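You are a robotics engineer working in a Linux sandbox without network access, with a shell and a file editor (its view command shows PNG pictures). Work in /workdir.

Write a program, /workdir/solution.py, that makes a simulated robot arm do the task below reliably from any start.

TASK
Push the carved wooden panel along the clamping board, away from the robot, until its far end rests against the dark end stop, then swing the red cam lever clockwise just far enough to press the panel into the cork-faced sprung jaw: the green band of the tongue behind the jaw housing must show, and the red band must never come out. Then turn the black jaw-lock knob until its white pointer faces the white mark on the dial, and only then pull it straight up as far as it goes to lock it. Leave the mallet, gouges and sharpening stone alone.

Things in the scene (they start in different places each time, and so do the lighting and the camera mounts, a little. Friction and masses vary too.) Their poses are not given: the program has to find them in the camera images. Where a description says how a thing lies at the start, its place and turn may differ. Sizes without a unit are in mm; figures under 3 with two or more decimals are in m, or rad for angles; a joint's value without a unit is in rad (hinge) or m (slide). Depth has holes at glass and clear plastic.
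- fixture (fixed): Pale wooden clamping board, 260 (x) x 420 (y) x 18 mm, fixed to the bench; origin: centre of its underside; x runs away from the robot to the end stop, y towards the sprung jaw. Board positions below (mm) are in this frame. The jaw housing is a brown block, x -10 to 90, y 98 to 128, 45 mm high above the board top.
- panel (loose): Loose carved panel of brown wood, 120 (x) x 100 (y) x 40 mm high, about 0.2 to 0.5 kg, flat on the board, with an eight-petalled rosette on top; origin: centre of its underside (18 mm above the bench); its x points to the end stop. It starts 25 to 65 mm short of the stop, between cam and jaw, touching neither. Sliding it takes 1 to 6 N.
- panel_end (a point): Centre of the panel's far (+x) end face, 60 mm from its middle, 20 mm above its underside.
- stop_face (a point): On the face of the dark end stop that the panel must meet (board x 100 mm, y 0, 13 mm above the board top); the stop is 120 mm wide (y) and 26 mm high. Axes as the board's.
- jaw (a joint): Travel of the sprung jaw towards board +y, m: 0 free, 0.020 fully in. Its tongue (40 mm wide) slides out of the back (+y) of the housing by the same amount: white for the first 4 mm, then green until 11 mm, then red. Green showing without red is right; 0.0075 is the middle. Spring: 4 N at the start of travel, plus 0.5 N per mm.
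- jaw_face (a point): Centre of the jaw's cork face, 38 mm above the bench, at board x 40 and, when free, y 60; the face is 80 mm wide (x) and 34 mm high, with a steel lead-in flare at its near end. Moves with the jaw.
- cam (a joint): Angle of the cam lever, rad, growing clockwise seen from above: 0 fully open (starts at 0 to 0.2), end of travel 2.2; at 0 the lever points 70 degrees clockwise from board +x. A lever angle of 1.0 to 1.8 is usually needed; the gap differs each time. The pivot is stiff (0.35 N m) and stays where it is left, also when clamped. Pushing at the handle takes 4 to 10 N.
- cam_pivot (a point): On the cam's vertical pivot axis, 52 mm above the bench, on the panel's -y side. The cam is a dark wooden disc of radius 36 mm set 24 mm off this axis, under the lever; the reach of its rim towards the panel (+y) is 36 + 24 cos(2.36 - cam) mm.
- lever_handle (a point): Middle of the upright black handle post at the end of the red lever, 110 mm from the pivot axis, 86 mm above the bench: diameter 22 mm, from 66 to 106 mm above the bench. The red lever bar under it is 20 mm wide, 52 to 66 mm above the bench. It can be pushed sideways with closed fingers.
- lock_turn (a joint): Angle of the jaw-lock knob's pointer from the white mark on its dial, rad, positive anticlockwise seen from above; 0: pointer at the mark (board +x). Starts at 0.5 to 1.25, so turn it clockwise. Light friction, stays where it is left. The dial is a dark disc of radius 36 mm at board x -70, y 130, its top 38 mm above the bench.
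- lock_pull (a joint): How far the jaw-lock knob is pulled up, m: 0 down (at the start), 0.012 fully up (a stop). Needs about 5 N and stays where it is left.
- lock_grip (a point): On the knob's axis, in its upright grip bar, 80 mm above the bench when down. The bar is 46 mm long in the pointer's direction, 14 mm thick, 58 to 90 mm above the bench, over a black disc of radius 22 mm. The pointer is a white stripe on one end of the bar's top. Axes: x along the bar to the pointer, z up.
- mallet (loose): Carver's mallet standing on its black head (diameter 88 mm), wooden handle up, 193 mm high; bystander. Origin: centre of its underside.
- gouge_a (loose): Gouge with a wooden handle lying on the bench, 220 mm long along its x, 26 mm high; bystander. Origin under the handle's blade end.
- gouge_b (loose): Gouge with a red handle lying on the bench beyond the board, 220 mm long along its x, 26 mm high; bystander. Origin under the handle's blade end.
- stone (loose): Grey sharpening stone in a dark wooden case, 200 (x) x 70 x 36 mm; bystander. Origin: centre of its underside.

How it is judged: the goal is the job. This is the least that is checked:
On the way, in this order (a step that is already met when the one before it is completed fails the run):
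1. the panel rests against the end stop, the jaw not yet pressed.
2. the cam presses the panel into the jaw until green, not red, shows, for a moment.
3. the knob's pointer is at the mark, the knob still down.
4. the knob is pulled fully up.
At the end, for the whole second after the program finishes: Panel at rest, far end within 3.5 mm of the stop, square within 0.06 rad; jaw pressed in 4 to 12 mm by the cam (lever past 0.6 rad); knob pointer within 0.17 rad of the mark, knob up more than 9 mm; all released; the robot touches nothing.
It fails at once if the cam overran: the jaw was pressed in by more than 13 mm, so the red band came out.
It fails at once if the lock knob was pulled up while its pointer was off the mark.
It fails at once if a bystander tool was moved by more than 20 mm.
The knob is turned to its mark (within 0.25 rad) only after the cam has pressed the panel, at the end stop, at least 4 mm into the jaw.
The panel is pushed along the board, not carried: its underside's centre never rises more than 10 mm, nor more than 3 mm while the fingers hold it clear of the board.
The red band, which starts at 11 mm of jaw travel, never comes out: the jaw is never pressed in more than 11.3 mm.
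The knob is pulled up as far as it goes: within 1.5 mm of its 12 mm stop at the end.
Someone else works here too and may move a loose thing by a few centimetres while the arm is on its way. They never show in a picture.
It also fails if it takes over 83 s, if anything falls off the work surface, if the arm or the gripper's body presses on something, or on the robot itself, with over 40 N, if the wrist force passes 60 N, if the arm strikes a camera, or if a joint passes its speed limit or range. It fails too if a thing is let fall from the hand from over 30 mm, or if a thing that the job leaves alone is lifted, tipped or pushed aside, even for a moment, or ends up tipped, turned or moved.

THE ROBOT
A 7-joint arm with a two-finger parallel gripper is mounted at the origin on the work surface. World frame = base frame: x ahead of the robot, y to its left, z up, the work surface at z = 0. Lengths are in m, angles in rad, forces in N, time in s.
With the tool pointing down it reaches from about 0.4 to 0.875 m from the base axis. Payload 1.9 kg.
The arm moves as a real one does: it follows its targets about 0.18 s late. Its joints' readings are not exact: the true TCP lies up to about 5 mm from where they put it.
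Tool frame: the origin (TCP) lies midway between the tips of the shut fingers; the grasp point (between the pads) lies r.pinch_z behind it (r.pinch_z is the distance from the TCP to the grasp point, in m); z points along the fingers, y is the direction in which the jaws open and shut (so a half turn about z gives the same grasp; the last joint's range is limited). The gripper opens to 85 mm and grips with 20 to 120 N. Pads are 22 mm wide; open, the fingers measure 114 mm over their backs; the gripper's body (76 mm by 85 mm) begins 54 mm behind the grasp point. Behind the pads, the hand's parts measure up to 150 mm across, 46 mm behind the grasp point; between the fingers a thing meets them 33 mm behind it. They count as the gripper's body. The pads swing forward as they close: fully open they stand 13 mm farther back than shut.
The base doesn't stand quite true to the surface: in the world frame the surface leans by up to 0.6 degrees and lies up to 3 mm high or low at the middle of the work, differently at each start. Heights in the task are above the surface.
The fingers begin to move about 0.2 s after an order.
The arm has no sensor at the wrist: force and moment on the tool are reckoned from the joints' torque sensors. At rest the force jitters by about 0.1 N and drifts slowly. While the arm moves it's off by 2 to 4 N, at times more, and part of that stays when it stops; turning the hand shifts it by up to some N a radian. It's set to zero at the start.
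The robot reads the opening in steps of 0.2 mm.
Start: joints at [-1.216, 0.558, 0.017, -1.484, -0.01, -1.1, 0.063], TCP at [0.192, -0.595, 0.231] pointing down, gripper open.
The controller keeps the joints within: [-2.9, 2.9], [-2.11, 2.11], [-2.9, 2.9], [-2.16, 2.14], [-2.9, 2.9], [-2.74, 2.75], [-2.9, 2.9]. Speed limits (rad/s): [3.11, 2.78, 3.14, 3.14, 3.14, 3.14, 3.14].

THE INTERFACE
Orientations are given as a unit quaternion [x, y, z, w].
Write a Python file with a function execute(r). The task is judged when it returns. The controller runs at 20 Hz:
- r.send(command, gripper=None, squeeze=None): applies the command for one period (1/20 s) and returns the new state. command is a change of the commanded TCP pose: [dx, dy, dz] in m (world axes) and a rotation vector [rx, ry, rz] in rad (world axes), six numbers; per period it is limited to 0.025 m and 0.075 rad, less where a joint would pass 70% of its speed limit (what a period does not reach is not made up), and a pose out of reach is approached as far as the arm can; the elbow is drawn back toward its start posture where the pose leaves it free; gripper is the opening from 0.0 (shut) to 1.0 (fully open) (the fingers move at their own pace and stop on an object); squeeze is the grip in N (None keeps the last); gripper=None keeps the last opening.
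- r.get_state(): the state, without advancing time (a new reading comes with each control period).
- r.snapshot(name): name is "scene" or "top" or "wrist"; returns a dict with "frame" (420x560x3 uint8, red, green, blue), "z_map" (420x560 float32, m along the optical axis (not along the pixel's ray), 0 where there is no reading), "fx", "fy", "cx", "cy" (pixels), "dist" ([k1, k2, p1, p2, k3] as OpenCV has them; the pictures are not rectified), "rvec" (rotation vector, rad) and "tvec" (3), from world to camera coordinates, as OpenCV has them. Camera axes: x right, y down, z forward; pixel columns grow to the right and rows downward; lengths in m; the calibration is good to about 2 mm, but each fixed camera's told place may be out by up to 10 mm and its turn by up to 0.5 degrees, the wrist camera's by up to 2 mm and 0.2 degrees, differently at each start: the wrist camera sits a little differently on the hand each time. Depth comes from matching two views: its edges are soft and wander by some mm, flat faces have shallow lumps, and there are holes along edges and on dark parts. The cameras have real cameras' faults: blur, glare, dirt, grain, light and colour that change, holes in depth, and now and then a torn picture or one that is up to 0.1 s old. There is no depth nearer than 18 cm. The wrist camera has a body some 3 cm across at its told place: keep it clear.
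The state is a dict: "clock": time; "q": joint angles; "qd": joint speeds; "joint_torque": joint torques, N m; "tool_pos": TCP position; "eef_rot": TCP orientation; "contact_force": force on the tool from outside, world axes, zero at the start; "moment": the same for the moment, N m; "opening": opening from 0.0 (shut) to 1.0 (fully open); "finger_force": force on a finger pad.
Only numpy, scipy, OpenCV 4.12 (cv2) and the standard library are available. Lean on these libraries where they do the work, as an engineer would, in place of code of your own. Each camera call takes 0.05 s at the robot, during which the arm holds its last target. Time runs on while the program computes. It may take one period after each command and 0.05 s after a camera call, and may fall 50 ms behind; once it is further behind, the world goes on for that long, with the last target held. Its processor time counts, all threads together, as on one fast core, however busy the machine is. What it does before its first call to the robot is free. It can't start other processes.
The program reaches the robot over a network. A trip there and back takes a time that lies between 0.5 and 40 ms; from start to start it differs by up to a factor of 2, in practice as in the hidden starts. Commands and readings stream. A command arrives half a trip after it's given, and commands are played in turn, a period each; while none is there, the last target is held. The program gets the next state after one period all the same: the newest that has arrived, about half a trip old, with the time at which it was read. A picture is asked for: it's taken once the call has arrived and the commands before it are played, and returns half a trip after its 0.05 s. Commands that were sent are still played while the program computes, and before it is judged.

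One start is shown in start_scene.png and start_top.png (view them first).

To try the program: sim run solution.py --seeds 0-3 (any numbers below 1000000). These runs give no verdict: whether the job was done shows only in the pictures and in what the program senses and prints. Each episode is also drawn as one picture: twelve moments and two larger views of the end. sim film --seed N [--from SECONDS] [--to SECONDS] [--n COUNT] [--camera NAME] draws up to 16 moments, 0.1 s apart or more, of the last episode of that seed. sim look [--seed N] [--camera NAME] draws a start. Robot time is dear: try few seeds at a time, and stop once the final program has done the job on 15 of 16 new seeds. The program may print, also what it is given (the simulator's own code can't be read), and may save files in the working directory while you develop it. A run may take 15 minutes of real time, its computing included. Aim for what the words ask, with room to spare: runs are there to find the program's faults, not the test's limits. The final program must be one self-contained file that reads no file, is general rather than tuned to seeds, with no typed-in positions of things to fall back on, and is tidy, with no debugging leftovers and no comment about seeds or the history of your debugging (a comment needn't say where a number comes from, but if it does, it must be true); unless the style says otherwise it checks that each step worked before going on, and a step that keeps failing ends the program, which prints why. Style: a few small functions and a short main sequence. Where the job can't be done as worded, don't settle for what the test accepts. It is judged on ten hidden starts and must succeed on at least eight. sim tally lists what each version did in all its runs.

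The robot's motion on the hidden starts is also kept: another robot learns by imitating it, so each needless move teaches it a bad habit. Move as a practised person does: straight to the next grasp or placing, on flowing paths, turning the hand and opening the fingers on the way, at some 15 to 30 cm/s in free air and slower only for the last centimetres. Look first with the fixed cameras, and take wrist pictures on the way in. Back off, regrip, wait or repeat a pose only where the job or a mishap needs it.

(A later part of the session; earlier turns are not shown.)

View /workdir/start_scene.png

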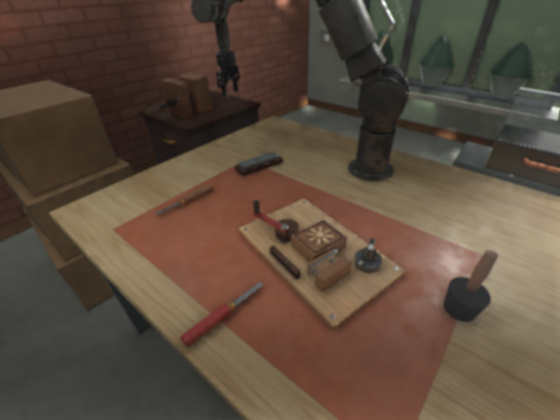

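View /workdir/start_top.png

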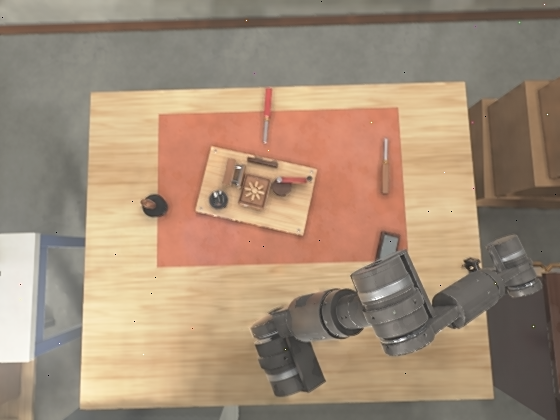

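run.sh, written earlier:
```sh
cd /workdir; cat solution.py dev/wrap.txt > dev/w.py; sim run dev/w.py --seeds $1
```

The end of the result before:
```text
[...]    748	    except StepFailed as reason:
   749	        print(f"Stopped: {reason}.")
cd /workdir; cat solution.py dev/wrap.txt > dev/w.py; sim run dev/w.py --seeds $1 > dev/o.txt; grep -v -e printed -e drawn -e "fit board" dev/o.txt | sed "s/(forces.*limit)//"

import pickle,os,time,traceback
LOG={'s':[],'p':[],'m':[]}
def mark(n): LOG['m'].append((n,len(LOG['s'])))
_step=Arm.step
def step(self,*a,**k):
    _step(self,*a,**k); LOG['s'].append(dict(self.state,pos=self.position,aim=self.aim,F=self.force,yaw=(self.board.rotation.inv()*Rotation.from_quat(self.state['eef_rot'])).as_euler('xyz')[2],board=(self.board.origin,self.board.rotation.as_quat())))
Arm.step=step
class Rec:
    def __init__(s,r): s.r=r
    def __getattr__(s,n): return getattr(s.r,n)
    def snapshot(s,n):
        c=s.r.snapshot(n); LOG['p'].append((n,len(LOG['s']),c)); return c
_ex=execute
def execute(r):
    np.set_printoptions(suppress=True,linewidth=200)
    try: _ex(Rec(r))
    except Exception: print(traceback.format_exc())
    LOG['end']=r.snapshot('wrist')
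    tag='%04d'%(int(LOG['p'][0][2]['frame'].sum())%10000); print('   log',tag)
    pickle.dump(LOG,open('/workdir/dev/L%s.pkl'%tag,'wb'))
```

```bash
cd /workdir && sed -n 277,486p solution.py; sim tally
```

```bash
cd /workdir && sh dev/run.sh 3,11,52 2>&1 | tail -80
```

```text
# ---------------------------------------------------------------- planning pushes
# A panel that lies askew is too wide to grip, so it is steered by pushes on its sides.
# In this section places are complex numbers, x + iy.

JAW_BLOCK = box(0, 0.09, JAW_Y, 0.128)
JAW_CORNERS = [(-0.002 + 0.063j, 0.003), (-0.009 + 0.071j, 0.003), (-0.01 + 0.098j, 0)]  # flare and housing
CORNERS = [(1, 1), (1, -1), (-1, 1), (-1, -1)]
SUPPORT = 0.78  # the panel is taken to rub on the board at four points, this far out to its corners
SHARES = np.linspace(0.1, 1, 10)
BEAM = 120


class Push(NamedTuple):
    """One push that carries the panel along an arc, or many as arrays."""
    face: int  # the direction of the push, in quarter turns from the panel's x
    offset: float  # of the hand from the middle of the face, to the left
    drift: float  # angle of the panel's travel from the direction of the push
    curvature: float
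    length: float

    def pick(self, index):
        return Push(*(field[index] for field in np.broadcast_arrays(*self)))

    def carry(self, place, yaw, share=1.0):
        """The panel's place and yaw after a share of the push."""
        length = self.length * share
        bend = self.curvature * length
        course = yaw + self.face * np.pi / 2 + self.drift + bend / 2
        return place + length * np.sinc(bend / 2 / np.pi) * np.exp(1j * course), yaw + bend

    def hand(self, place, yaw, gap=0.0):
        """The hand's place, a gap short of the panel."""
        back = half_depth(self.face) + PAD_HALF_WIDTH + gap
        return place + np.exp(1j * (yaw + self.face * np.pi / 2)) * (1j * self.offset - back)

    def needs(self):
        """The offset at which the hand's force must act, and the friction that takes."""
        depth, width = half_depth(self.face), half_depth(self.face + 1)
        force = moment = 0
        for x, y in CORNERS:
            corner = SUPPORT * (x * depth + 1j * y * width)
            friction = np.exp(1j * np.angle(np.exp(1j * self.drift) + 1j * self.curvature * corner))
            force, moment = force + friction, moment + (corner.conjugate() * friction).imag
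        ahead = np.maximum(force.real, 1e-6)
        return -(moment + depth * force.imag) / ahead, abs(force.imag) / ahead


def half_depth(face):
    return np.where(face % 2, PANEL_HALF_Y, PANEL_HALF_X)


def combinations(*choices):
    return (values.ravel() for values in np.meshgrid(*choices))


class Planner:
    """Finds the fewest pushes that bring the panel square into the lane between cam and jaw."""

    def __init__(self, board, cam):
        centre = complex(*cam[:2]) + complex(*CAM_CENTRE) * np.exp(1j * cam[2])
        self.posts = [(centre, CAM_RADIUS), (complex(*KNOB_XY), DIAL_RADIUS)] + JAW_CORNERS
        self.lane = (centre.imag + CAM_RADIUS + JAW_Y) / 2
        self.base = complex(*board.from_world(np.zeros(3))[:2])
        face, drift, curvature = combinations(range(4), np.linspace(-0.8, 0.8, 9), np.linspace(-14, 14, 9))
        moves = Push(face, 0.0, drift, curvature, 0.1)
        offset, friction = moves.needs()
        self.moves = moves._replace(offset=offset).pick((abs(offset) < half_depth(face + 1) - 0.009) & (friction < PAD_FRICTION))

    def distance(self, point):
        """From a point to the fixture's parts."""
        return np.min([abs(point - post) - radius for post, radius in self.posts] + [JAW_BLOCK(point.real, point.imag)], axis=0)

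    def room(self, place, yaw):
        """From the panel to the fixture's parts."""
        axis = np.exp(1j * yaw)
        posts = [((post - place) / axis, radius) for post, radius in self.posts]
        corners = [place + axis * complex(x * PANEL_HALF_X, y * PANEL_HALF_Y) for x, y in CORNERS]
        return np.min([PANEL[0][0](post.real, post.imag) - radius for post, radius in posts]
                      + [JAW_BLOCK(corner.real, corner.imag) for corner in corners], axis=0)

    def entries(self, place, yaw, margin):
        """From each pose, the steadiest two-finger push into the lane, and its strain: 1 is the limit."""
        place, yaw = place[:, None], yaw[:, None]
        end_x, offset = combinations(np.arange(-0.06, 0.035, 0.015), (0, -0.012, 0.012))
        chord = end_x + 1j * place.imag.clip(self.lane - 0.003, self.lane + 0.003) - place
        length = abs(chord) / np.sinc(yaw / 2 / np.pi) + 1e-6
        pushes = Push(np.array(0), offset, np.angle(chord) - yaw / 2, -yaw / length, length)
        line, friction = pushes.needs()
        strain = np.maximum(np.maximum(abs(line - offset), abs(offset)) / FINGER_SPREAD, friction / PAD_FRICTION)
        steady = np.nonzero(strain < 1)
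        tried, start = pushes.pick(steady), (place[steady[0], 0], yaw[steady[0], 0])
        hand = tried.hand(*start, LANDING_GAP)
        strain[steady] += ((self.room(*tried.carry(*start, SHARES[:, None])).min(0) < margin)
                           | (self.distance(hand) < 0.05) | (abs(hand - self.base) < HAND_NEAREST))
        best = np.arange(len(strain)), strain.argmin(1)
        return pushes.pick(best), strain[best]

    def shoves(self, place, yaw, margin, spare):
        """Every clear push with shut fingers from each pose: the pose's index, the push, and where it ends."""
        start = place[:, None], yaw[:, None]
        places, yaws = self.moves.carry(*start, SHARES[:, None, None])
        free = (self.room(places, yaws) > margin) & (places.real > -0.09) & (abs(places.imag) < 0.08)
        for hand, radius in ((self.moves.hand(*start, LANDING_GAP), 0.019), (self.moves.hand(places, yaws), 0.016)):
            free &= (self.distance(hand) > radius + spare) & (abs(hand - self.base) > HAND_NEAREST + 0.02)
        step, parent, move = index = np.nonzero(np.logical_and.accumulate(free))
        pushes = self.moves.pick(move)
        return parent, pushes._replace(length=pushes.length * SHARES[step]), places[index], yaws[index]

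    def next_push(self, panel):
        """The first push of the best plan, by beam search, and whether it enters the lane.

        Later pushes are planned with more to spare, as earlier ones will not end quite as planned.
        """
        place, yaw = np.array([complex(*panel[:2])]), panel[2:]
        if panel[0] > -0.005:  # already in the lane
            return Push(0, 0.0, 0.0, 0.0, 0.0), True
        room = self.room(place, yaw)[0] - 0.001
        entry, strain = self.entries(place, yaw, min(room, 0.0))
        if strain[0] < 1:
            return entry.pick(0), True
        first, cost, margin, spare = None, np.zeros(1), min(room, 0.003), 0.0
        for limit in (0.8, 0.65, 0.65, 0.8):
            parent, pushes, place, yaw = self.shoves(place, yaw, margin, spare)
            require(len(parent), "there is no room to push the panel")
            first = pushes if first is None else first.pick(parent)
            cost = cost[parent] + 4 * pushes.length + 0.3 * pushes.needs()[1] + 5 * (0.44 - abs(place - self.base)).clip(0)
            order = np.argsort(cost)
            cells = np.c_[place.real / 0.005, place.imag / 0.005, yaw / 0.05][order].round() @ [1, 1e3, 1e6]
            keep = order[np.unique(cells, return_index=True)[1]]
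            strain = self.entries(place[keep], yaw[keep], 0.004)[1]
            if strain.min() < limit:
                return first.pick(keep[np.where(strain < limit, cost[keep] + strain, np.inf).argmin()]), False
            keep = keep[np.argsort((abs(yaw) + 4 * abs(place.imag) + 0.3 * cost)[keep])[:BEAM]]
            place, yaw, cost, first, margin, spare = place[keep], yaw[keep], cost[keep], first.pick(keep), 0.006, 0.004
        raise StepFailed("no pushes were found that straighten the panel")


# ---------------------------------------------------------------- moving

class Arm:
    """Streams targets for the grasp point, given in the board's frame."""

    def __init__(self, r, board):
        self.r, self.board, self.state = r, board, r.get_state()
        self.target = self.hand
        self.tare()

    @property
    def hand(self):
        tips = Frame(self.state["tool_pos"], Rotation.from_quat(self.state["eef_rot"]))
        return tips.moved([0, 0, -self.r.pinch_z], Rotation.identity())

    @property
    def position(self):
        return self.board.from_world(self.hand.origin)

    @property
    def aim(self):
        return self.board.from_world(self.target.origin)

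    @property
    def yaw(self):
        x, y, _ = (self.board.rotation.inv() * self.hand.rotation).apply([1, 0, 0])
        return np.arctan2(y, x)

    @property
    def force(self):
        return self.board.rotation.inv().apply(self.state["contact_force"] - self.zero)

    def tare(self):
        self.zero = np.array(self.state["contact_force"])

    def facing(self, yaw, at=None):
        """The hand square to the board, but leaning along its x if it needs that to reach a point."""
        lean = 0.0
        if at is not None:
            point = self.board.to_world(at)
            lacking = WRIST_NEAREST ** 2 - (point[2] + HAND_LENGTH - SHOULDER_Z) ** 2 - point[:2] @ point[:2]
            outward = point[:2] @ self.board.rotation.apply([*heading(yaw), 0])[:2]
            lean = np.arcsin(min((np.sqrt(outward ** 2 + max(lacking, 0)) - abs(outward)) / HAND_LENGTH, np.sin(MOST_LEAN)))
        return self.board.rotation * Rotation.from_euler("ZYX", [yaw, lean, np.pi])

    def step(self, point, rotation=None, opening=None):
        goal = Frame(self.board.to_world(point), self.target.rotation if rotation is None else rotation)
        tips = [0, 0, self.r.pinch_z]
        change = np.r_[goal.to_world(tips) - self.target.to_world(tips),
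                       (goal.rotation * self.target.rotation.inv()).as_rotvec()]
        self.state, self.target = self.r.send(change, opening, GRIP_FORCE), goal

    def path(self, points, facing=None, speed=FREE_SPEED, first=0.0, last=0.0):
        """Targets, one a period, on a curve that rounds the corners at the given points."""
        corners = np.vstack([self.aim, points])
        degree = min(2, len(corners) - 1)
        knots = np.r_[[0] * degree, np.linspace(0, 1, len(corners) - degree + 1), [1] * degree]
        start = self.target.rotation
        twist = np.zeros(3) if facing is None else (facing * start.inv()).as_rotvec()
        curve = paced(BSpline(knots, corners, degree)(np.linspace(0, 1, 300)), speed, first, last, 1.2 * np.linalg.norm(twist))
        return [(point, Rotation.from_rotvec(twist * ease(count / len(curve))) * start) for count, point in enumerate(curve, 1)]

    def follow(self, path, opening=None, until=lambda: False):
        """Play a path; stop early, and say so, when the condition is met."""
        for point, rotation in path:
            self.step(point, rotation, opening)
            if until():
                return True
            if np.linalg.norm(self.force) > FORCE_LIMIT:
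                self.step(self.position)
                raise StepFailed("the hand ran into something")
        return False

version 1, dev/grab.py: 8 runs, on seeds 0-7; peak wrist force 0 N, highest fall 0 mm, largest shift of a thing to be left alone 0 mm
version 2, dev/look.py: 4 runs, on seeds 0-3; peak wrist force 1 N, highest fall 0 mm, largest shift of a thing to be left alone 0 mm
version 3, dev/w.py: 1 runs, on seeds 0; peak wrist force 38 N, highest fall 0 mm, largest shift of a thing to be left alone 0 mm
version 4, dev/w.py: 3 runs, on seeds 0-2; peak wrist force 38 N, highest fall 0 mm, largest shift of a thing to be left alone 0 mm
version 5, dev/w.py: 6 runs, on seeds 3-8; peak wrist force 36 N, highest fall 0 mm, largest shift of a thing to be left alone 0 mm
version 6, dev/f.py: 2 runs, on seeds 9-10; peak wrist force 1 N, highest fall 0 mm, largest shift of a thing to be left alone 0 mm
version 7, dev/f.py: 15 runs, on seeds 11-12,16,19,22,25,28,32,41,43,48,52,54-55,57; peak wrist force 1 N, highest fall 0 mm, largest shift of a thing to be left alone 0 mm
version 8, dev/f.py: 4 runs, on seeds 9-10,19,41; peak wrist force 55 N, highest fall 0 mm, largest shift of a thing to be left alone 0 mm
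version 9, dev/w.py: 4 runs, on seeds 9-10,12,16; peak wrist force 62 N, highest fall 0 mm, largest shift of a thing to be left alone 0 mm
version 10, dev/w.py: 4 runs, on seeds 9-10,12,16; peak wrist force 55 N, highest fall 0 mm, largest shift of a thing to be left alone 0 mm
version 11, dev/w.py: 4 runs, on seeds 9-10,12,16; peak wrist force 33 N, highest fall 0 mm, largest shift of a thing to be left alone 0 mm
version 12, dev/w.py: 6 runs, on seeds 19,22,25,28,54,57; peak wrist force 33 N, highest fall 0 mm, largest shift of a thing to be left alone 0 mm
The program as it stands hasn't run.
```

```text
seed 3: ran (20.46 s, 0.06 s of it while the program computed)
  peaks : {'wrist_N': 29.73, 'joint_speed': 0.36}
       fit panel [ 3.169 -0.636  0.004] 0.006
       fit cam [ 49.981 -83.225  -1.302] 0.009
       fit panel [ 2.645 -1.512  0.   ] 0.0
       felt True [0. 0. 0. 0. 0.] [-9.3  1.4 10.8] 1.5 tilt 0.02
       fit panel [40.047 -1.047  0.003] 0.0
       cam goal 1.45 lag 0.8 [ 6.  -1.8 -0.4]
       fit jaw [41.823  8.018  0.014] 0.021
       knob -0.024 12.61
    Done: the panel is clamped and the jaw is locked.
       log 5079
seed 11: ran (19.52 s, 0.06 s of it while the program computed)
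  peaks : {'wrist_N': 30.44, 'joint_speed': 0.4}
       fit panel [10.029  1.331  0.002] 0.01
       fit cam [ 49.818 -78.507  -1.348] 0.006
       fit panel [9.606 1.342 0.   ] 0.002
       felt True [0. 0. 0. 0. 0.] [-9.5  1.6  9.7] 0.0 tilt 0.03
       fit panel [39.389  1.889  0.007] 0.0
       cam goal 1.22 lag 0.5 [ 7.6 -2.2  0.4]
       fit jaw [41.046  7.972  0.005] 0.018
       knob -0.012 12.02
    Done: the panel is clamped and the jaw is locked.
       log 4576
seed 52: ran (21.01 s, 0.05 s of it while the program computed)
  peaks : {'wrist_N': 29.91, 'joint_speed': 0.41}
       fit panel [-48.33   -1.789   0.058] 0.0
       fit cam [ 50.292 -78.946  -1.242] 0.007
       fit panel [-48.504  -2.64    0.053] 0.0
       felt True [ 0.     0.    -0.026 -0.673  0.079] [-9.5  2.9  3.6] -0.3 tilt 0.16
       fit panel [39.843 -2.735 -0.001] 0.001
       cam goal 1.24 lag 0.9 [ 8.2 -2.1  2.2]
       fit jaw [41.162  8.646  0.008] 0.017
       knob 0.001 12.34
    Done: the panel is clamped and the jaw is locked.
       log 7920
3 run
```

```bash
cd /workdir && cat dev/moved.py; ls dev/L*.pkl | wc -l; cat dev/f.py | tail -30; cat dev/show.py; cat dev/plot.py
```

```text
import sys,pickle,io,contextlib; sys.path.insert(0,'.')
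from solution import *
cols=[]
for tag in sys.argv[1:]:
    L=pickle.load(open('dev/L%s.pkl'%tag,'rb')); col=[]
    for (n,i,c),j in ((L['p'][0],L['p'][1][1]+1),(L['p'][1],L['p'][1][1]+1),(L['p'][-2],L['p'][-2][1]+1)):
        b=L['s'][min(j,len(L['s'])-1)]['board']; B=Frame(b[0],Rotation.from_quat(b[1])); p=Picture(c)
        col.append(p.sample(p.rgb,B.to_world(grid(-.11,.13,-.07,.15,.001,.058)))[::-1,::-1,::-1])
    cols.append(np.vstack(col))
cv2.imwrite('dev/a.png',np.vstack([np.hstack(cols[k:k+9]+[0*cols[0]]*(9-len(cols[k:k+9]))) for k in range(0,len(cols),9)]))
26
        z+=np.clip(.00003*(arm.force[2]-20),-.0003,.001); arm.step([*xy,z],arm.facing(y))
        return [*arm.force,arm.state['moment'][2]-m0]
    for i in range(8): st(c,yaw)
    mark('drag'); to=np.array([-.055,-.008]); d=np.array([-.02,0])
    print('drag F',np.round([st(c+d*ease(min(1,i/16)),yaw) for i in range(22)][8::3],2))
    mark('twist'); tw=-np.sign(panel[2])*.5
    print('twist F',np.round([st(c+d,yaw+tw*ease(min(1,i/24))) for i in range(30)][8::3],2))
    mark('up')
    arm.follow(arm.path([[*(c+d),.2]])); p=inspect(arm,View.panel); print('moved',((p-panel)*[1e3,1e3,1]).round(2),'wanted',d*1e3,tw)

import pickle,os,time,traceback
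LOG={'s':[],'p':[],'m':[]}
def mark(n): LOG['m'].append((n,len(LOG['s'])))
_step=Arm.step
def step(self,*a,**k):
    _step(self,*a,**k); LOG['s'].append(dict(self.state,pos=self.position,aim=self.aim,F=self.force,yaw=(self.board.rotation.inv()*Rotation.from_quat(self.state['eef_rot'])).as_euler('xyz')[2],board=(self.board.origin,self.board.rotation.as_quat())))
Arm.step=step
class Rec:
    def __init__(s,r): s.r=r
    def __getattr__(s,n): return getattr(s.r,n)
    def snapshot(s,n):
        c=s.r.snapshot(n); LOG['p'].append((n,len(LOG['s']),c)); return c
_ex=execute
def execute(r):
    np.set_printoptions(suppress=True,linewidth=200)
    try: _ex(Rec(r))
    except Exception: print(traceback.format_exc())
    LOG['end']=r.snapshot('wrist')
    tag='%04d'%(int(LOG['p'][0][2]['frame'].sum())%10000); print('   log',tag)
    pickle.dump(LOG,open('/workdir/dev/L%s.pkl'%tag,'wb'))
import sys,pickle,numpy as np
np.set_printoptions(suppress=True,linewidth=200)
L=pickle.load(open('dev/L%s.pkl'%sys.argv[1],'rb')); M={i:n for n,i in L['m']}; I=dict(L['m'])
for a in sys.argv[2:]:
    n,c,*st=a.split(':'); st=int(st[0]) if st else 1
    for i in range(I[n]-2,min(len(L['s']),I[n]+int(c)),st):
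        s=L['s'][i]; print('%6.2f'%s['clock'],(s['pos']*1000).round(1),((s['aim']-s['pos'])*1000).round(1),s['F'].round(1),'yaw %.3f op %.3f ff %.0f mz %.2f'%(s['yaw'],s['opening'],s['finger_force'],s['moment'][2]),M.get(i,''))
import sys,pickle,numpy as np,cv2
np.set_printoptions(suppress=True,linewidth=200)
rows=[]
for t in sys.argv[1:]:
    L=pickle.load(open('dev/L%s.pkl'%t,'rb')); S=L['s']; T=np.array([s['clock'] for s in S]); P=np.array([s['tool_pos'] for s in S]); F=np.array([s['F'] for s in S])
    v=np.r_[0,np.linalg.norm(np.diff(P,axis=0),axis=1)/np.maximum(np.diff(T),.02)]; im=np.full((330,1900,3),255,'u1'); X=T*58+5
    for y in range(0,330,50): cv2.line(im,(0,320-y),(1900,320-y),(220,220,220))
    for Y,c in((v*1000,(255,0,0)),(P[:,2]*1000,(0,160,0)),(np.linalg.norm(F,axis=1)*5,(0,0,255)),(np.array([s['yaw'] for s in S])*100+150,(150,150,150)),(np.array([s['opening'] for s in S])*50,(0,200,255))): cv2.polylines(im,[np.c_[X,320-Y].astype('i4')],False,c,1,cv2.LINE_AA)
    for k,(n,i) in enumerate(L['m']): cv2.putText(im,n,(int(X[min(i,len(X)-1)]),15+14*(k%2)),0,.45,(0,0,0))
    for n,i,c in L['p']: cv2.circle(im,(int(X[max(i-1,0)]),45),4,(255,0,255),-1)
    rows.append(im)
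    for n,i in L['m']:
        if n=='shove':
            k=max(j for j in range(i) if S[j]['pos'][2]>.077); print(t,'landing error at panel top',((S[k]['pos']-S[i-1]['aim'])[:2]*1e3).round(1),'bottom',((S[i-1]['pos']-S[i-1]['aim'])*1e3).round(1))
    q=np.array([s['q'] for s in S]); print(t,'q range',q.min(0).round(2),q.max(0).round(2))
cv2.imwrite('dev/a.png',np.vstack(rows))
```

```bash
cd /workdir && python3 dev/show.py 4576 creep:25 && python3 - <<'E'
import pickle,numpy as np
np.set_printoptions(suppress=True,linewidth=200)
for t in ('4576','7920'):
    L=pickle.load(open('dev/L%s.pkl'%t,'rb')); I=dict(L['m'])
    for i in range(I['push']-24,I['push']+10):
        s=L['s'][i]; print('%6.2f'%s['clock'],(s['pos']*1000).round(1),((s['aim']-s['pos'])*1000).round(1),s['F'].round(1),s['contact_force'].round(1))
E
python3 dev/plot.py 5079 4576 7920
```

View /workdir/dev/a.png

```text
  5.65 [-48.8   1.4  57.1] [11.3 -0.  -1.1] [-1.2  1.3  1.6] yaw -0.003 op 0.650 ff 1 mz 0.02 
  5.70 [-45.7   1.3  56.9] [ 9.7  0.1 -0.9] [-1.5  0.1  0.2] yaw -0.002 op 0.650 ff 1 mz -0.02 
  5.75 [-42.6   1.2  56.8] [ 7.3  0.1 -0.8] [0.4 0.3 1.2] yaw -0.002 op 0.650 ff 1 mz -0.02 creep
  5.80 [-39.9   1.1  56.7] [ 5.1  0.2 -0.7] [-0.1 -0.1  0.5] yaw -0.001 op 0.650 ff 0 mz -0.03 
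  5.85 [-37.9   1.1  56.6] [ 3.7  0.2 -0.6] [ 0.5 -0.8  0.4] yaw -0.001 op 0.650 ff 0 mz -0.07 
  5.90 [-36.5   1.   56.5] [ 3.   0.3 -0.5] [ 0.3 -0.8  1.5] yaw -0.001 op 0.650 ff 0 mz -0.06 
  5.95 [-35.6   1.   56.5] [ 2.7  0.3 -0.5] [ 0.8 -0.3  1.1] yaw -0.001 op 0.650 ff 0 mz -0.05 
  6.00 [-34.8   1.   56.6] [ 2.5  0.3 -0.6] [0.2 0.8 0.2] yaw -0.001 op 0.650 ff 0 mz 0.01 
  6.05 [-34.1   1.   56.7] [ 2.3  0.3 -0.7] [-0.3  0.5 -0.5] yaw -0.001 op 0.650 ff 0 mz 0.01 
  6.10 [-33.4   1.1  56.7] [ 2.3  0.3 -0.7] [-1.1 -0.2 -0.6] yaw -0.000 op 0.650 ff 0 mz -0.01 
  6.15 [-32.7   1.1  56.8] [ 2.2  0.2 -0.8] [-1.5  0.5 -0.2] yaw -0.000 op 0.650 ff 0 mz 0.03 
  6.20 [-32.1   1.1  56.8] [ 2.2  0.2 -0.8] [-1.2  0.8 -0.4] yaw -0.000 op 0.650 ff 0 mz 0.03 
  6.25 [-31.5   1.1  56.8] [ 2.2  0.2 -0.8] [-0.9  0.5 -0.6] yaw -0.000 op 0.650 ff 0 mz 0.02 
  6.30 [-31.1   1.1  56.7] [ 2.5  0.2 -0.7] [-3.6  0.7  1.3] yaw -0.000 op 0.650 ff 2 mz -0.00 
  6.35 [-31.1   1.1  56.7] [ 3.   0.2 -0.7] [-5.3  0.7  4.3] yaw -0.000 op 0.650 ff 3 mz -0.01 
  6.40 [-31.    1.1  56.6] [ 3.6  0.2 -0.6] [-7.4  1.2  7.5] yaw -0.001 op 0.650 ff 4 mz 0.00 
  6.45 [-31.    1.1  56.6] [ 4.2  0.2 -0.6] [-9.5  1.6  9.7] yaw -0.001 op 0.650 ff 5 mz 0.03 
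  6.50 [-31.    1.1  56.6] [-4. -0.  0.] [-11.4   2.   11.2] yaw -0.001 op 0.650 ff 6 mz 0.05 felt
  6.55 [-31.    1.1  56.6] [-8.  0.  0.] [-11.5   2.1  12.3] yaw -0.001 op 0.650 ff 6 mz 0.06 
  6.60 [-31.    1.1  56.6] [-12.   0.   0.] [-11.5   1.9  11.8] yaw -0.001 op 0.650 ff 6 mz 0.06 
  6.65 [-31.1   1.   56.4] [-11.9   0.1   0.2] [-6.6  2.9  6.9] yaw -0.001 op 0.650 ff 3 mz 0.09 
  6.70 [-31.5   0.5  55.9] [-11.5   0.7   0.7] [ 0.8 -0.1 -1.9] yaw -0.002 op 0.650 ff 0 mz -0.03 
  6.75 [-33.7  -0.2  55.7] [-9.3  1.3  0.9] [ 0.1 -0.1 -0.1] yaw -0.002 op 0.650 ff 0 mz 0.00 
  6.80 [-36.6  -0.5  55.7] [-6.4  1.7  1.9] [-0.3 -0.4 -1.2] yaw -0.001 op 0.650 ff 0 mz -0.02 
  6.85 [-38.6  -0.5  56. ] [-4.4  1.6  4.3] [ 0.   0.9 -1.1] yaw 0.001 op 0.650 ff 0 mz 0.04 
  6.90 [-39.8  -0.1  56.5] [-3.2  1.2  8.2] [ 1.4  0.9 -1. ] yaw 0.003 op 0.650 ff 0 mz 0.01 
  6.95 [-40.5   0.4  57.5] [-2.6  0.8 13.4] [ 0.7  1.  -1. ] yaw 0.007 op 0.650 ff 0 mz 0.03 
  3.83 [  5.3  -9.5 250.3] [-17.9   6.9 -46.6] [1.2 0.  1.1] [ 1.4 -0.1  1.7]
  3.88 [  1.8  -7.5 238.9] [-17.4   6.4 -44.7] [1.6 0.7 0.5] [2.  0.5 1. ]
  3.93 [ -1.9  -5.4 227.2] [-16.1   5.6 -40.9] [2.2 0.3 0.2] [ 2.4 -0.1  0.7]
  3.98 [ -5.6  -3.4 215.9] [-14.4   4.6 -35.9] [ 1.9  0.8 -0.2] [2.3 0.5 0.3]
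  4.10 [-13.    0.2 194. ] [ -9.7   1.1 -16. ] [1.1 0.2 0.2] [1.3 0.1 0.7]
  4.15 [-15.2   1.  188.1] [-11.5   0.3 -13. ] [ 1.6 -0.6  0.2] [ 1.7 -0.8  0.7]
  4.20 [-17.    1.5 184.2] [-15.2  -0.2 -13.1] [ 1.1  1.  -0.1] [1.6 0.9 0.4]
  4.25 [-19.2   1.5 181.2] [-19.6  -0.2 -15.3] [1.5 0.3 0.2] [1.8 0.1 0.7]
  4.30 [-22.6   1.2 178.3] [-23.2   0.1 -18. ] [ 2.7 -0.8 -0.1] [ 2.7 -1.2  0.4]
  4.35 [-27.5   1.2 174.7] [-25.2   0.1 -20.2] [ 2.9 -0.4  0.4] [ 3.  -0.9  0.9]
  4.40 [-33.3   1.1 170.5] [-25.9   0.2 -21.9] [1.2 0.8 0.4] [1.7 0.7 1. ]
  4.45 [-39.6   1.2 165.7] [-26.1   0.2 -23.3] [ 2.  -0.   0.9] [ 2.2 -0.3  1.5]
  4.50 [-46.    1.3 160.5] [-25.6   0.  -24.7] [1.3 0.2 0.7] [1.6 0.1 1.2]
  4.55 [-52.4   1.5 154.9] [-24.5  -0.2 -26.3] [ 2.3 -1.1 -0.4] [ 2.3 -1.4  0.1]
  4.60 [-58.7   1.8 148.9] [-22.   -0.5 -28.4] [ 0.3 -0.2  0.9] [ 0.5 -0.   1.4]
  4.65 [-64.7   2.1 142.6] [-16.6  -0.8 -30.9] [ 2.5  0.2 -0.5] [ 2.8 -0.2  0.1]
  4.70 [-70.1   2.1 135.8] [-11.3  -0.8 -33. ] [2.8 1.4 0.9] [3.4 0.8 1.5]
  4.75 [-74.1   1.7 128.4] [ -7.3  -0.4 -34.5] [0.5 1.1 0.1] [1.1 1.1 0.6]
  4.80 [-76.6   1.5 120.2] [ -4.7  -0.1 -35.3] [0.9 0.5 0.6] [1.3 0.5 1.1]
  4.85 [-78.1   1.6 111.6] [ -3.3  -0.2 -35.5] [ 1.6 -0.8  1.2] [ 1.6 -0.9  1.7]
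  4.90 [-78.9   1.8 102.6] [ -2.1  -0.5 -35. ] [ 0.   0.7 -0.1] [0.5 0.9 0.4]
  4.95 [-79.3   2.   93.6] [ -0.1  -0.6 -32.6] [ 1.9 -0.2 -0.4] [ 2.  -0.4  0.1]
  5.00 [-79.5   1.8  84.7] [  3.   -0.5 -27.7] [ 0.8 -0.8  0.2] [ 0.8 -0.7  0.7]
  5.05 [-79.5   1.8  76.3] [  6.2  -0.4 -20.3] [ 2.1 -0.4  0.1] [ 2.2 -0.7  0.7]
  5.10 [-80.1   1.6  68.9] [  9.5  -0.3 -12.9] [-0.7  0.5 -0.4] [1.6 0.  0.2]
  5.15 [-81.4   0.8  63.1] [13.7  0.5 -7.1] [-0.3  1.3 -0. ] [2.3 0.7 0.7]
  5.20 [-81.9  -0.3  59.3] [17.3  1.7 -3.3] [-1.9  0.  -0.4] [ 0.4 -0.2  0.3]
  5.25 [-79.1  -1.   57.7] [17.5  2.3 -1.7] [-1.8  0.6  0.9] [0.6 0.4 1.5]
  5.30 [-74.   -1.   57.3] [15.4  2.3 -1.3] [-2.7  0.6  0.1] [-0.2  0.6  0.8]
  5.35 [-68.4  -0.2  57.4] [12.8  1.6 -1.4] [-1.2 -0.3  0.8] [ 1.  -0.7  1.5]
  5.40 [-64.2   0.5  57.6] [11.6  0.8 -1.6] [-0.6  1.2  0.4] [1.9 0.7 1.1]
  5.45 [-60.9   1.1  57.7] [11.4  0.3 -1.7] [-1.1 -0.6  0.3] [ 1. -1.  1.]
  5.50 [-58.1   1.4  57.6] [11.6 -0.1 -1.6] [-2.4  0.3  1.4] [-0.1  0.2  2. ]
  5.55 [-55.1   1.6  57.4] [11.6 -0.3 -1.4] [-2.4  0.6  1.5] [0.  0.5 2.1]
  4.42 [-24.  -11.5 231.5] [-36.6   5.6 -33.6] [ 2.4 -1.7 -0.1] [ 1.3 -1.8  0.2]
  4.47 [-33.1  -9.5 222.7] [-34.6   5.1 -31.9] [ 1.8 -1.5 -0.6] [ 0.8 -1.5 -0.3]
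  4.53 [-42.1  -7.6 214.4] [-31.5   4.4 -29.7] [ 0.9 -1.6 -0.1] [-0.1 -1.3  0.3]
  4.58 [-50.5  -5.7 207. ] [-27.8   3.5 -27. ] [ 0.9 -0.1 -0.1] [0.3 0.2 0.2]
  4.69 [-66.8  -2.4 191.9] [-14.2  -0.  -13.9] [ 0.4 -1.1 -0.9] [-0.5 -0.7 -0.5]
  4.74 [-71.4  -1.8 187.6] [-13.7  -1.  -12.5] [ 1.3 -0.8 -0.8] [ 0.5 -0.7 -0.5]
  4.79 [-74.6  -1.4 184.4] [-15.9  -1.8 -13.3] [ 2.2 -0.6 -1.1] [ 1.3 -0.7 -0.8]
  4.84 [-77.7  -1.4 181.5] [-19.4  -2.5 -15.7] [ 1.6 -1.6 -1.2] [ 0.5 -1.5 -0.9]
  4.89 [-81.5  -1.7 178.4] [-22.5  -2.7 -18.1] [ 3.7 -0.4 -0.8] [ 2.9 -1.  -0.5]
  4.94 [-86.4  -2.3 174.7] [-24.4  -2.7 -20.1] [ 0.6 -1.5  1.1] [-0.4 -1.2  1.4]
  4.99 [-92.3  -3.  170.3] [-25.2  -2.6 -21.7] [ 2.4 -1.4 -1.1] [ 1.3 -1.5 -0.8]
  5.04 [-98.6  -3.5 165.3] [-25.2  -2.6 -23. ] [ 2.1 -0.5 -0.5] [ 1.3 -0.6 -0.2]
  5.09 [-105.1   -4.   160. ] [-24.6  -2.6 -24.3] [ 1.4 -1.3  0. ] [ 0.4 -1.1  0.4]
  5.14 [-111.6   -4.5  154.3] [-23.3  -2.6 -25.8] [ 1.3 -1.5 -0.4] [ 0.2 -1.3 -0.1]
  5.19 [-117.9   -5.1  148.3] [-20.7  -2.3 -27.8] [ 3.  -1.7 -0.1] [ 1.9 -2.   0.2]
  5.24 [-123.9   -5.6  141.8] [-15.4  -1.8 -30.1] [ 1.8 -0.  -0.8] [ 1.2 -0.  -0.5]
  5.29 [-129.2   -6.2  134.9] [-10.2  -1.2 -32.1] [ 1.3 -1.7 -0.7] [ 0.2 -1.6 -0.3]
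  5.34 [-133.    -6.8  127.3] [ -6.4  -0.6 -33.5] [ 0.5 -1.3 -0. ] [-0.5 -1.   0.3]
  5.39 [-135.5   -7.1  119.2] [ -3.9  -0.4 -34.3] [ 0.6 -1.   0.6] [-0.3 -0.7  1. ]
  5.44 [-137.1   -6.8  110.7] [ -2.3  -0.7 -34.7] [ 1.1  1.3 -1.4] [ 0.8  1.4 -1. ]
  5.49 [-137.8   -7.8  102.2] [ -1.1   0.4 -34.6] [ 1.4 -2.   0.1] [ 0.3 -1.8  0.4]
  5.54 [-138.2   -8.5   93.4] [  0.8   1.2 -32.4] [ 1.1 -1.  -0.1] [ 0.2 -0.8  0.2]
  5.59 [-138.7   -8.8   84.6] [  4.2   1.6 -27.7] [ 1.4 -0.6 -1.6] [ 0.6 -0.5 -1.3]
  5.64 [-139.3   -9.3   76.1] [  8.    2.3 -20.1] [ 1.1 -0.3 -2. ] [ 0.5 -0.1 -1.6]
  5.69 [-140.3  -10.5   68.6] [ 11.6   3.6 -12.6] [0.7 0.  1. ] [ 1.2 -0.3 -0.6]
  5.74 [-141.1  -12.    62.7] [15.2  5.2 -6.7] [-0.1 -0.9 -0.1] [ 0.1 -1.  -1.8]
  5.79 [-139.4  -12.    59.1] [16.5  5.4 -3.1] [-0.2 -1.7 -0.3] [-0.2 -1.7 -2. ]
  5.84 [-135.4  -10.7   57.4] [15.5  4.3 -1.4] [-0.6 -0.9  0.4] [-0.4 -0.8 -1.3]
  5.89 [-130.6   -9.    56.9] [13.6  2.8 -0.9] [ 0.2 -1.3  2. ] [ 0.2 -1.4  0.4]
  5.94 [-125.9   -7.6   57. ] [11.8  1.5 -1. ] [ 1.2 -0.2  1.8] [ 1.5 -0.7  0.2]
  5.99 [-122.6   -6.7   57.3] [11.4  0.9 -1.3] [ 0.3 -1.3  2.1] [ 0.4 -1.5  0.4]
  6.04 [-119.5   -6.    57.5] [11.4  0.4 -1.5] [-0.6  0.1  0.8] [-0.1  0.1 -0.8]
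  6.09 [-116.8   -5.7   57.5] [11.6  0.3 -1.5] [-0.5 -0.8  1.6] [-0.2 -0.8  0. ]
  6.14 [-113.7   -5.7   57.4] [11.4  0.5 -1.4] [-1.3 -1.2  2.1] [-1.1 -1.   0.4]
5079 q range [-1.22  0.3  -0.37 -2.12 -0.23 -1.12 -1.62] [ 0.47  0.79  0.29 -1.42  0.34 -0.41  0.07]
4576 q range [-1.22  0.23 -0.35 -2.14 -0.14 -1.1  -1.46] [ 0.51  0.67  0.23 -1.48  0.29 -0.44  0.33]
7920 q range [-1.22  0.21 -0.2  -2.15 -0.13 -1.1  -1.22] [ 0.62  0.7   0.26 -1.48  0.24 -0.53  0.66]
```

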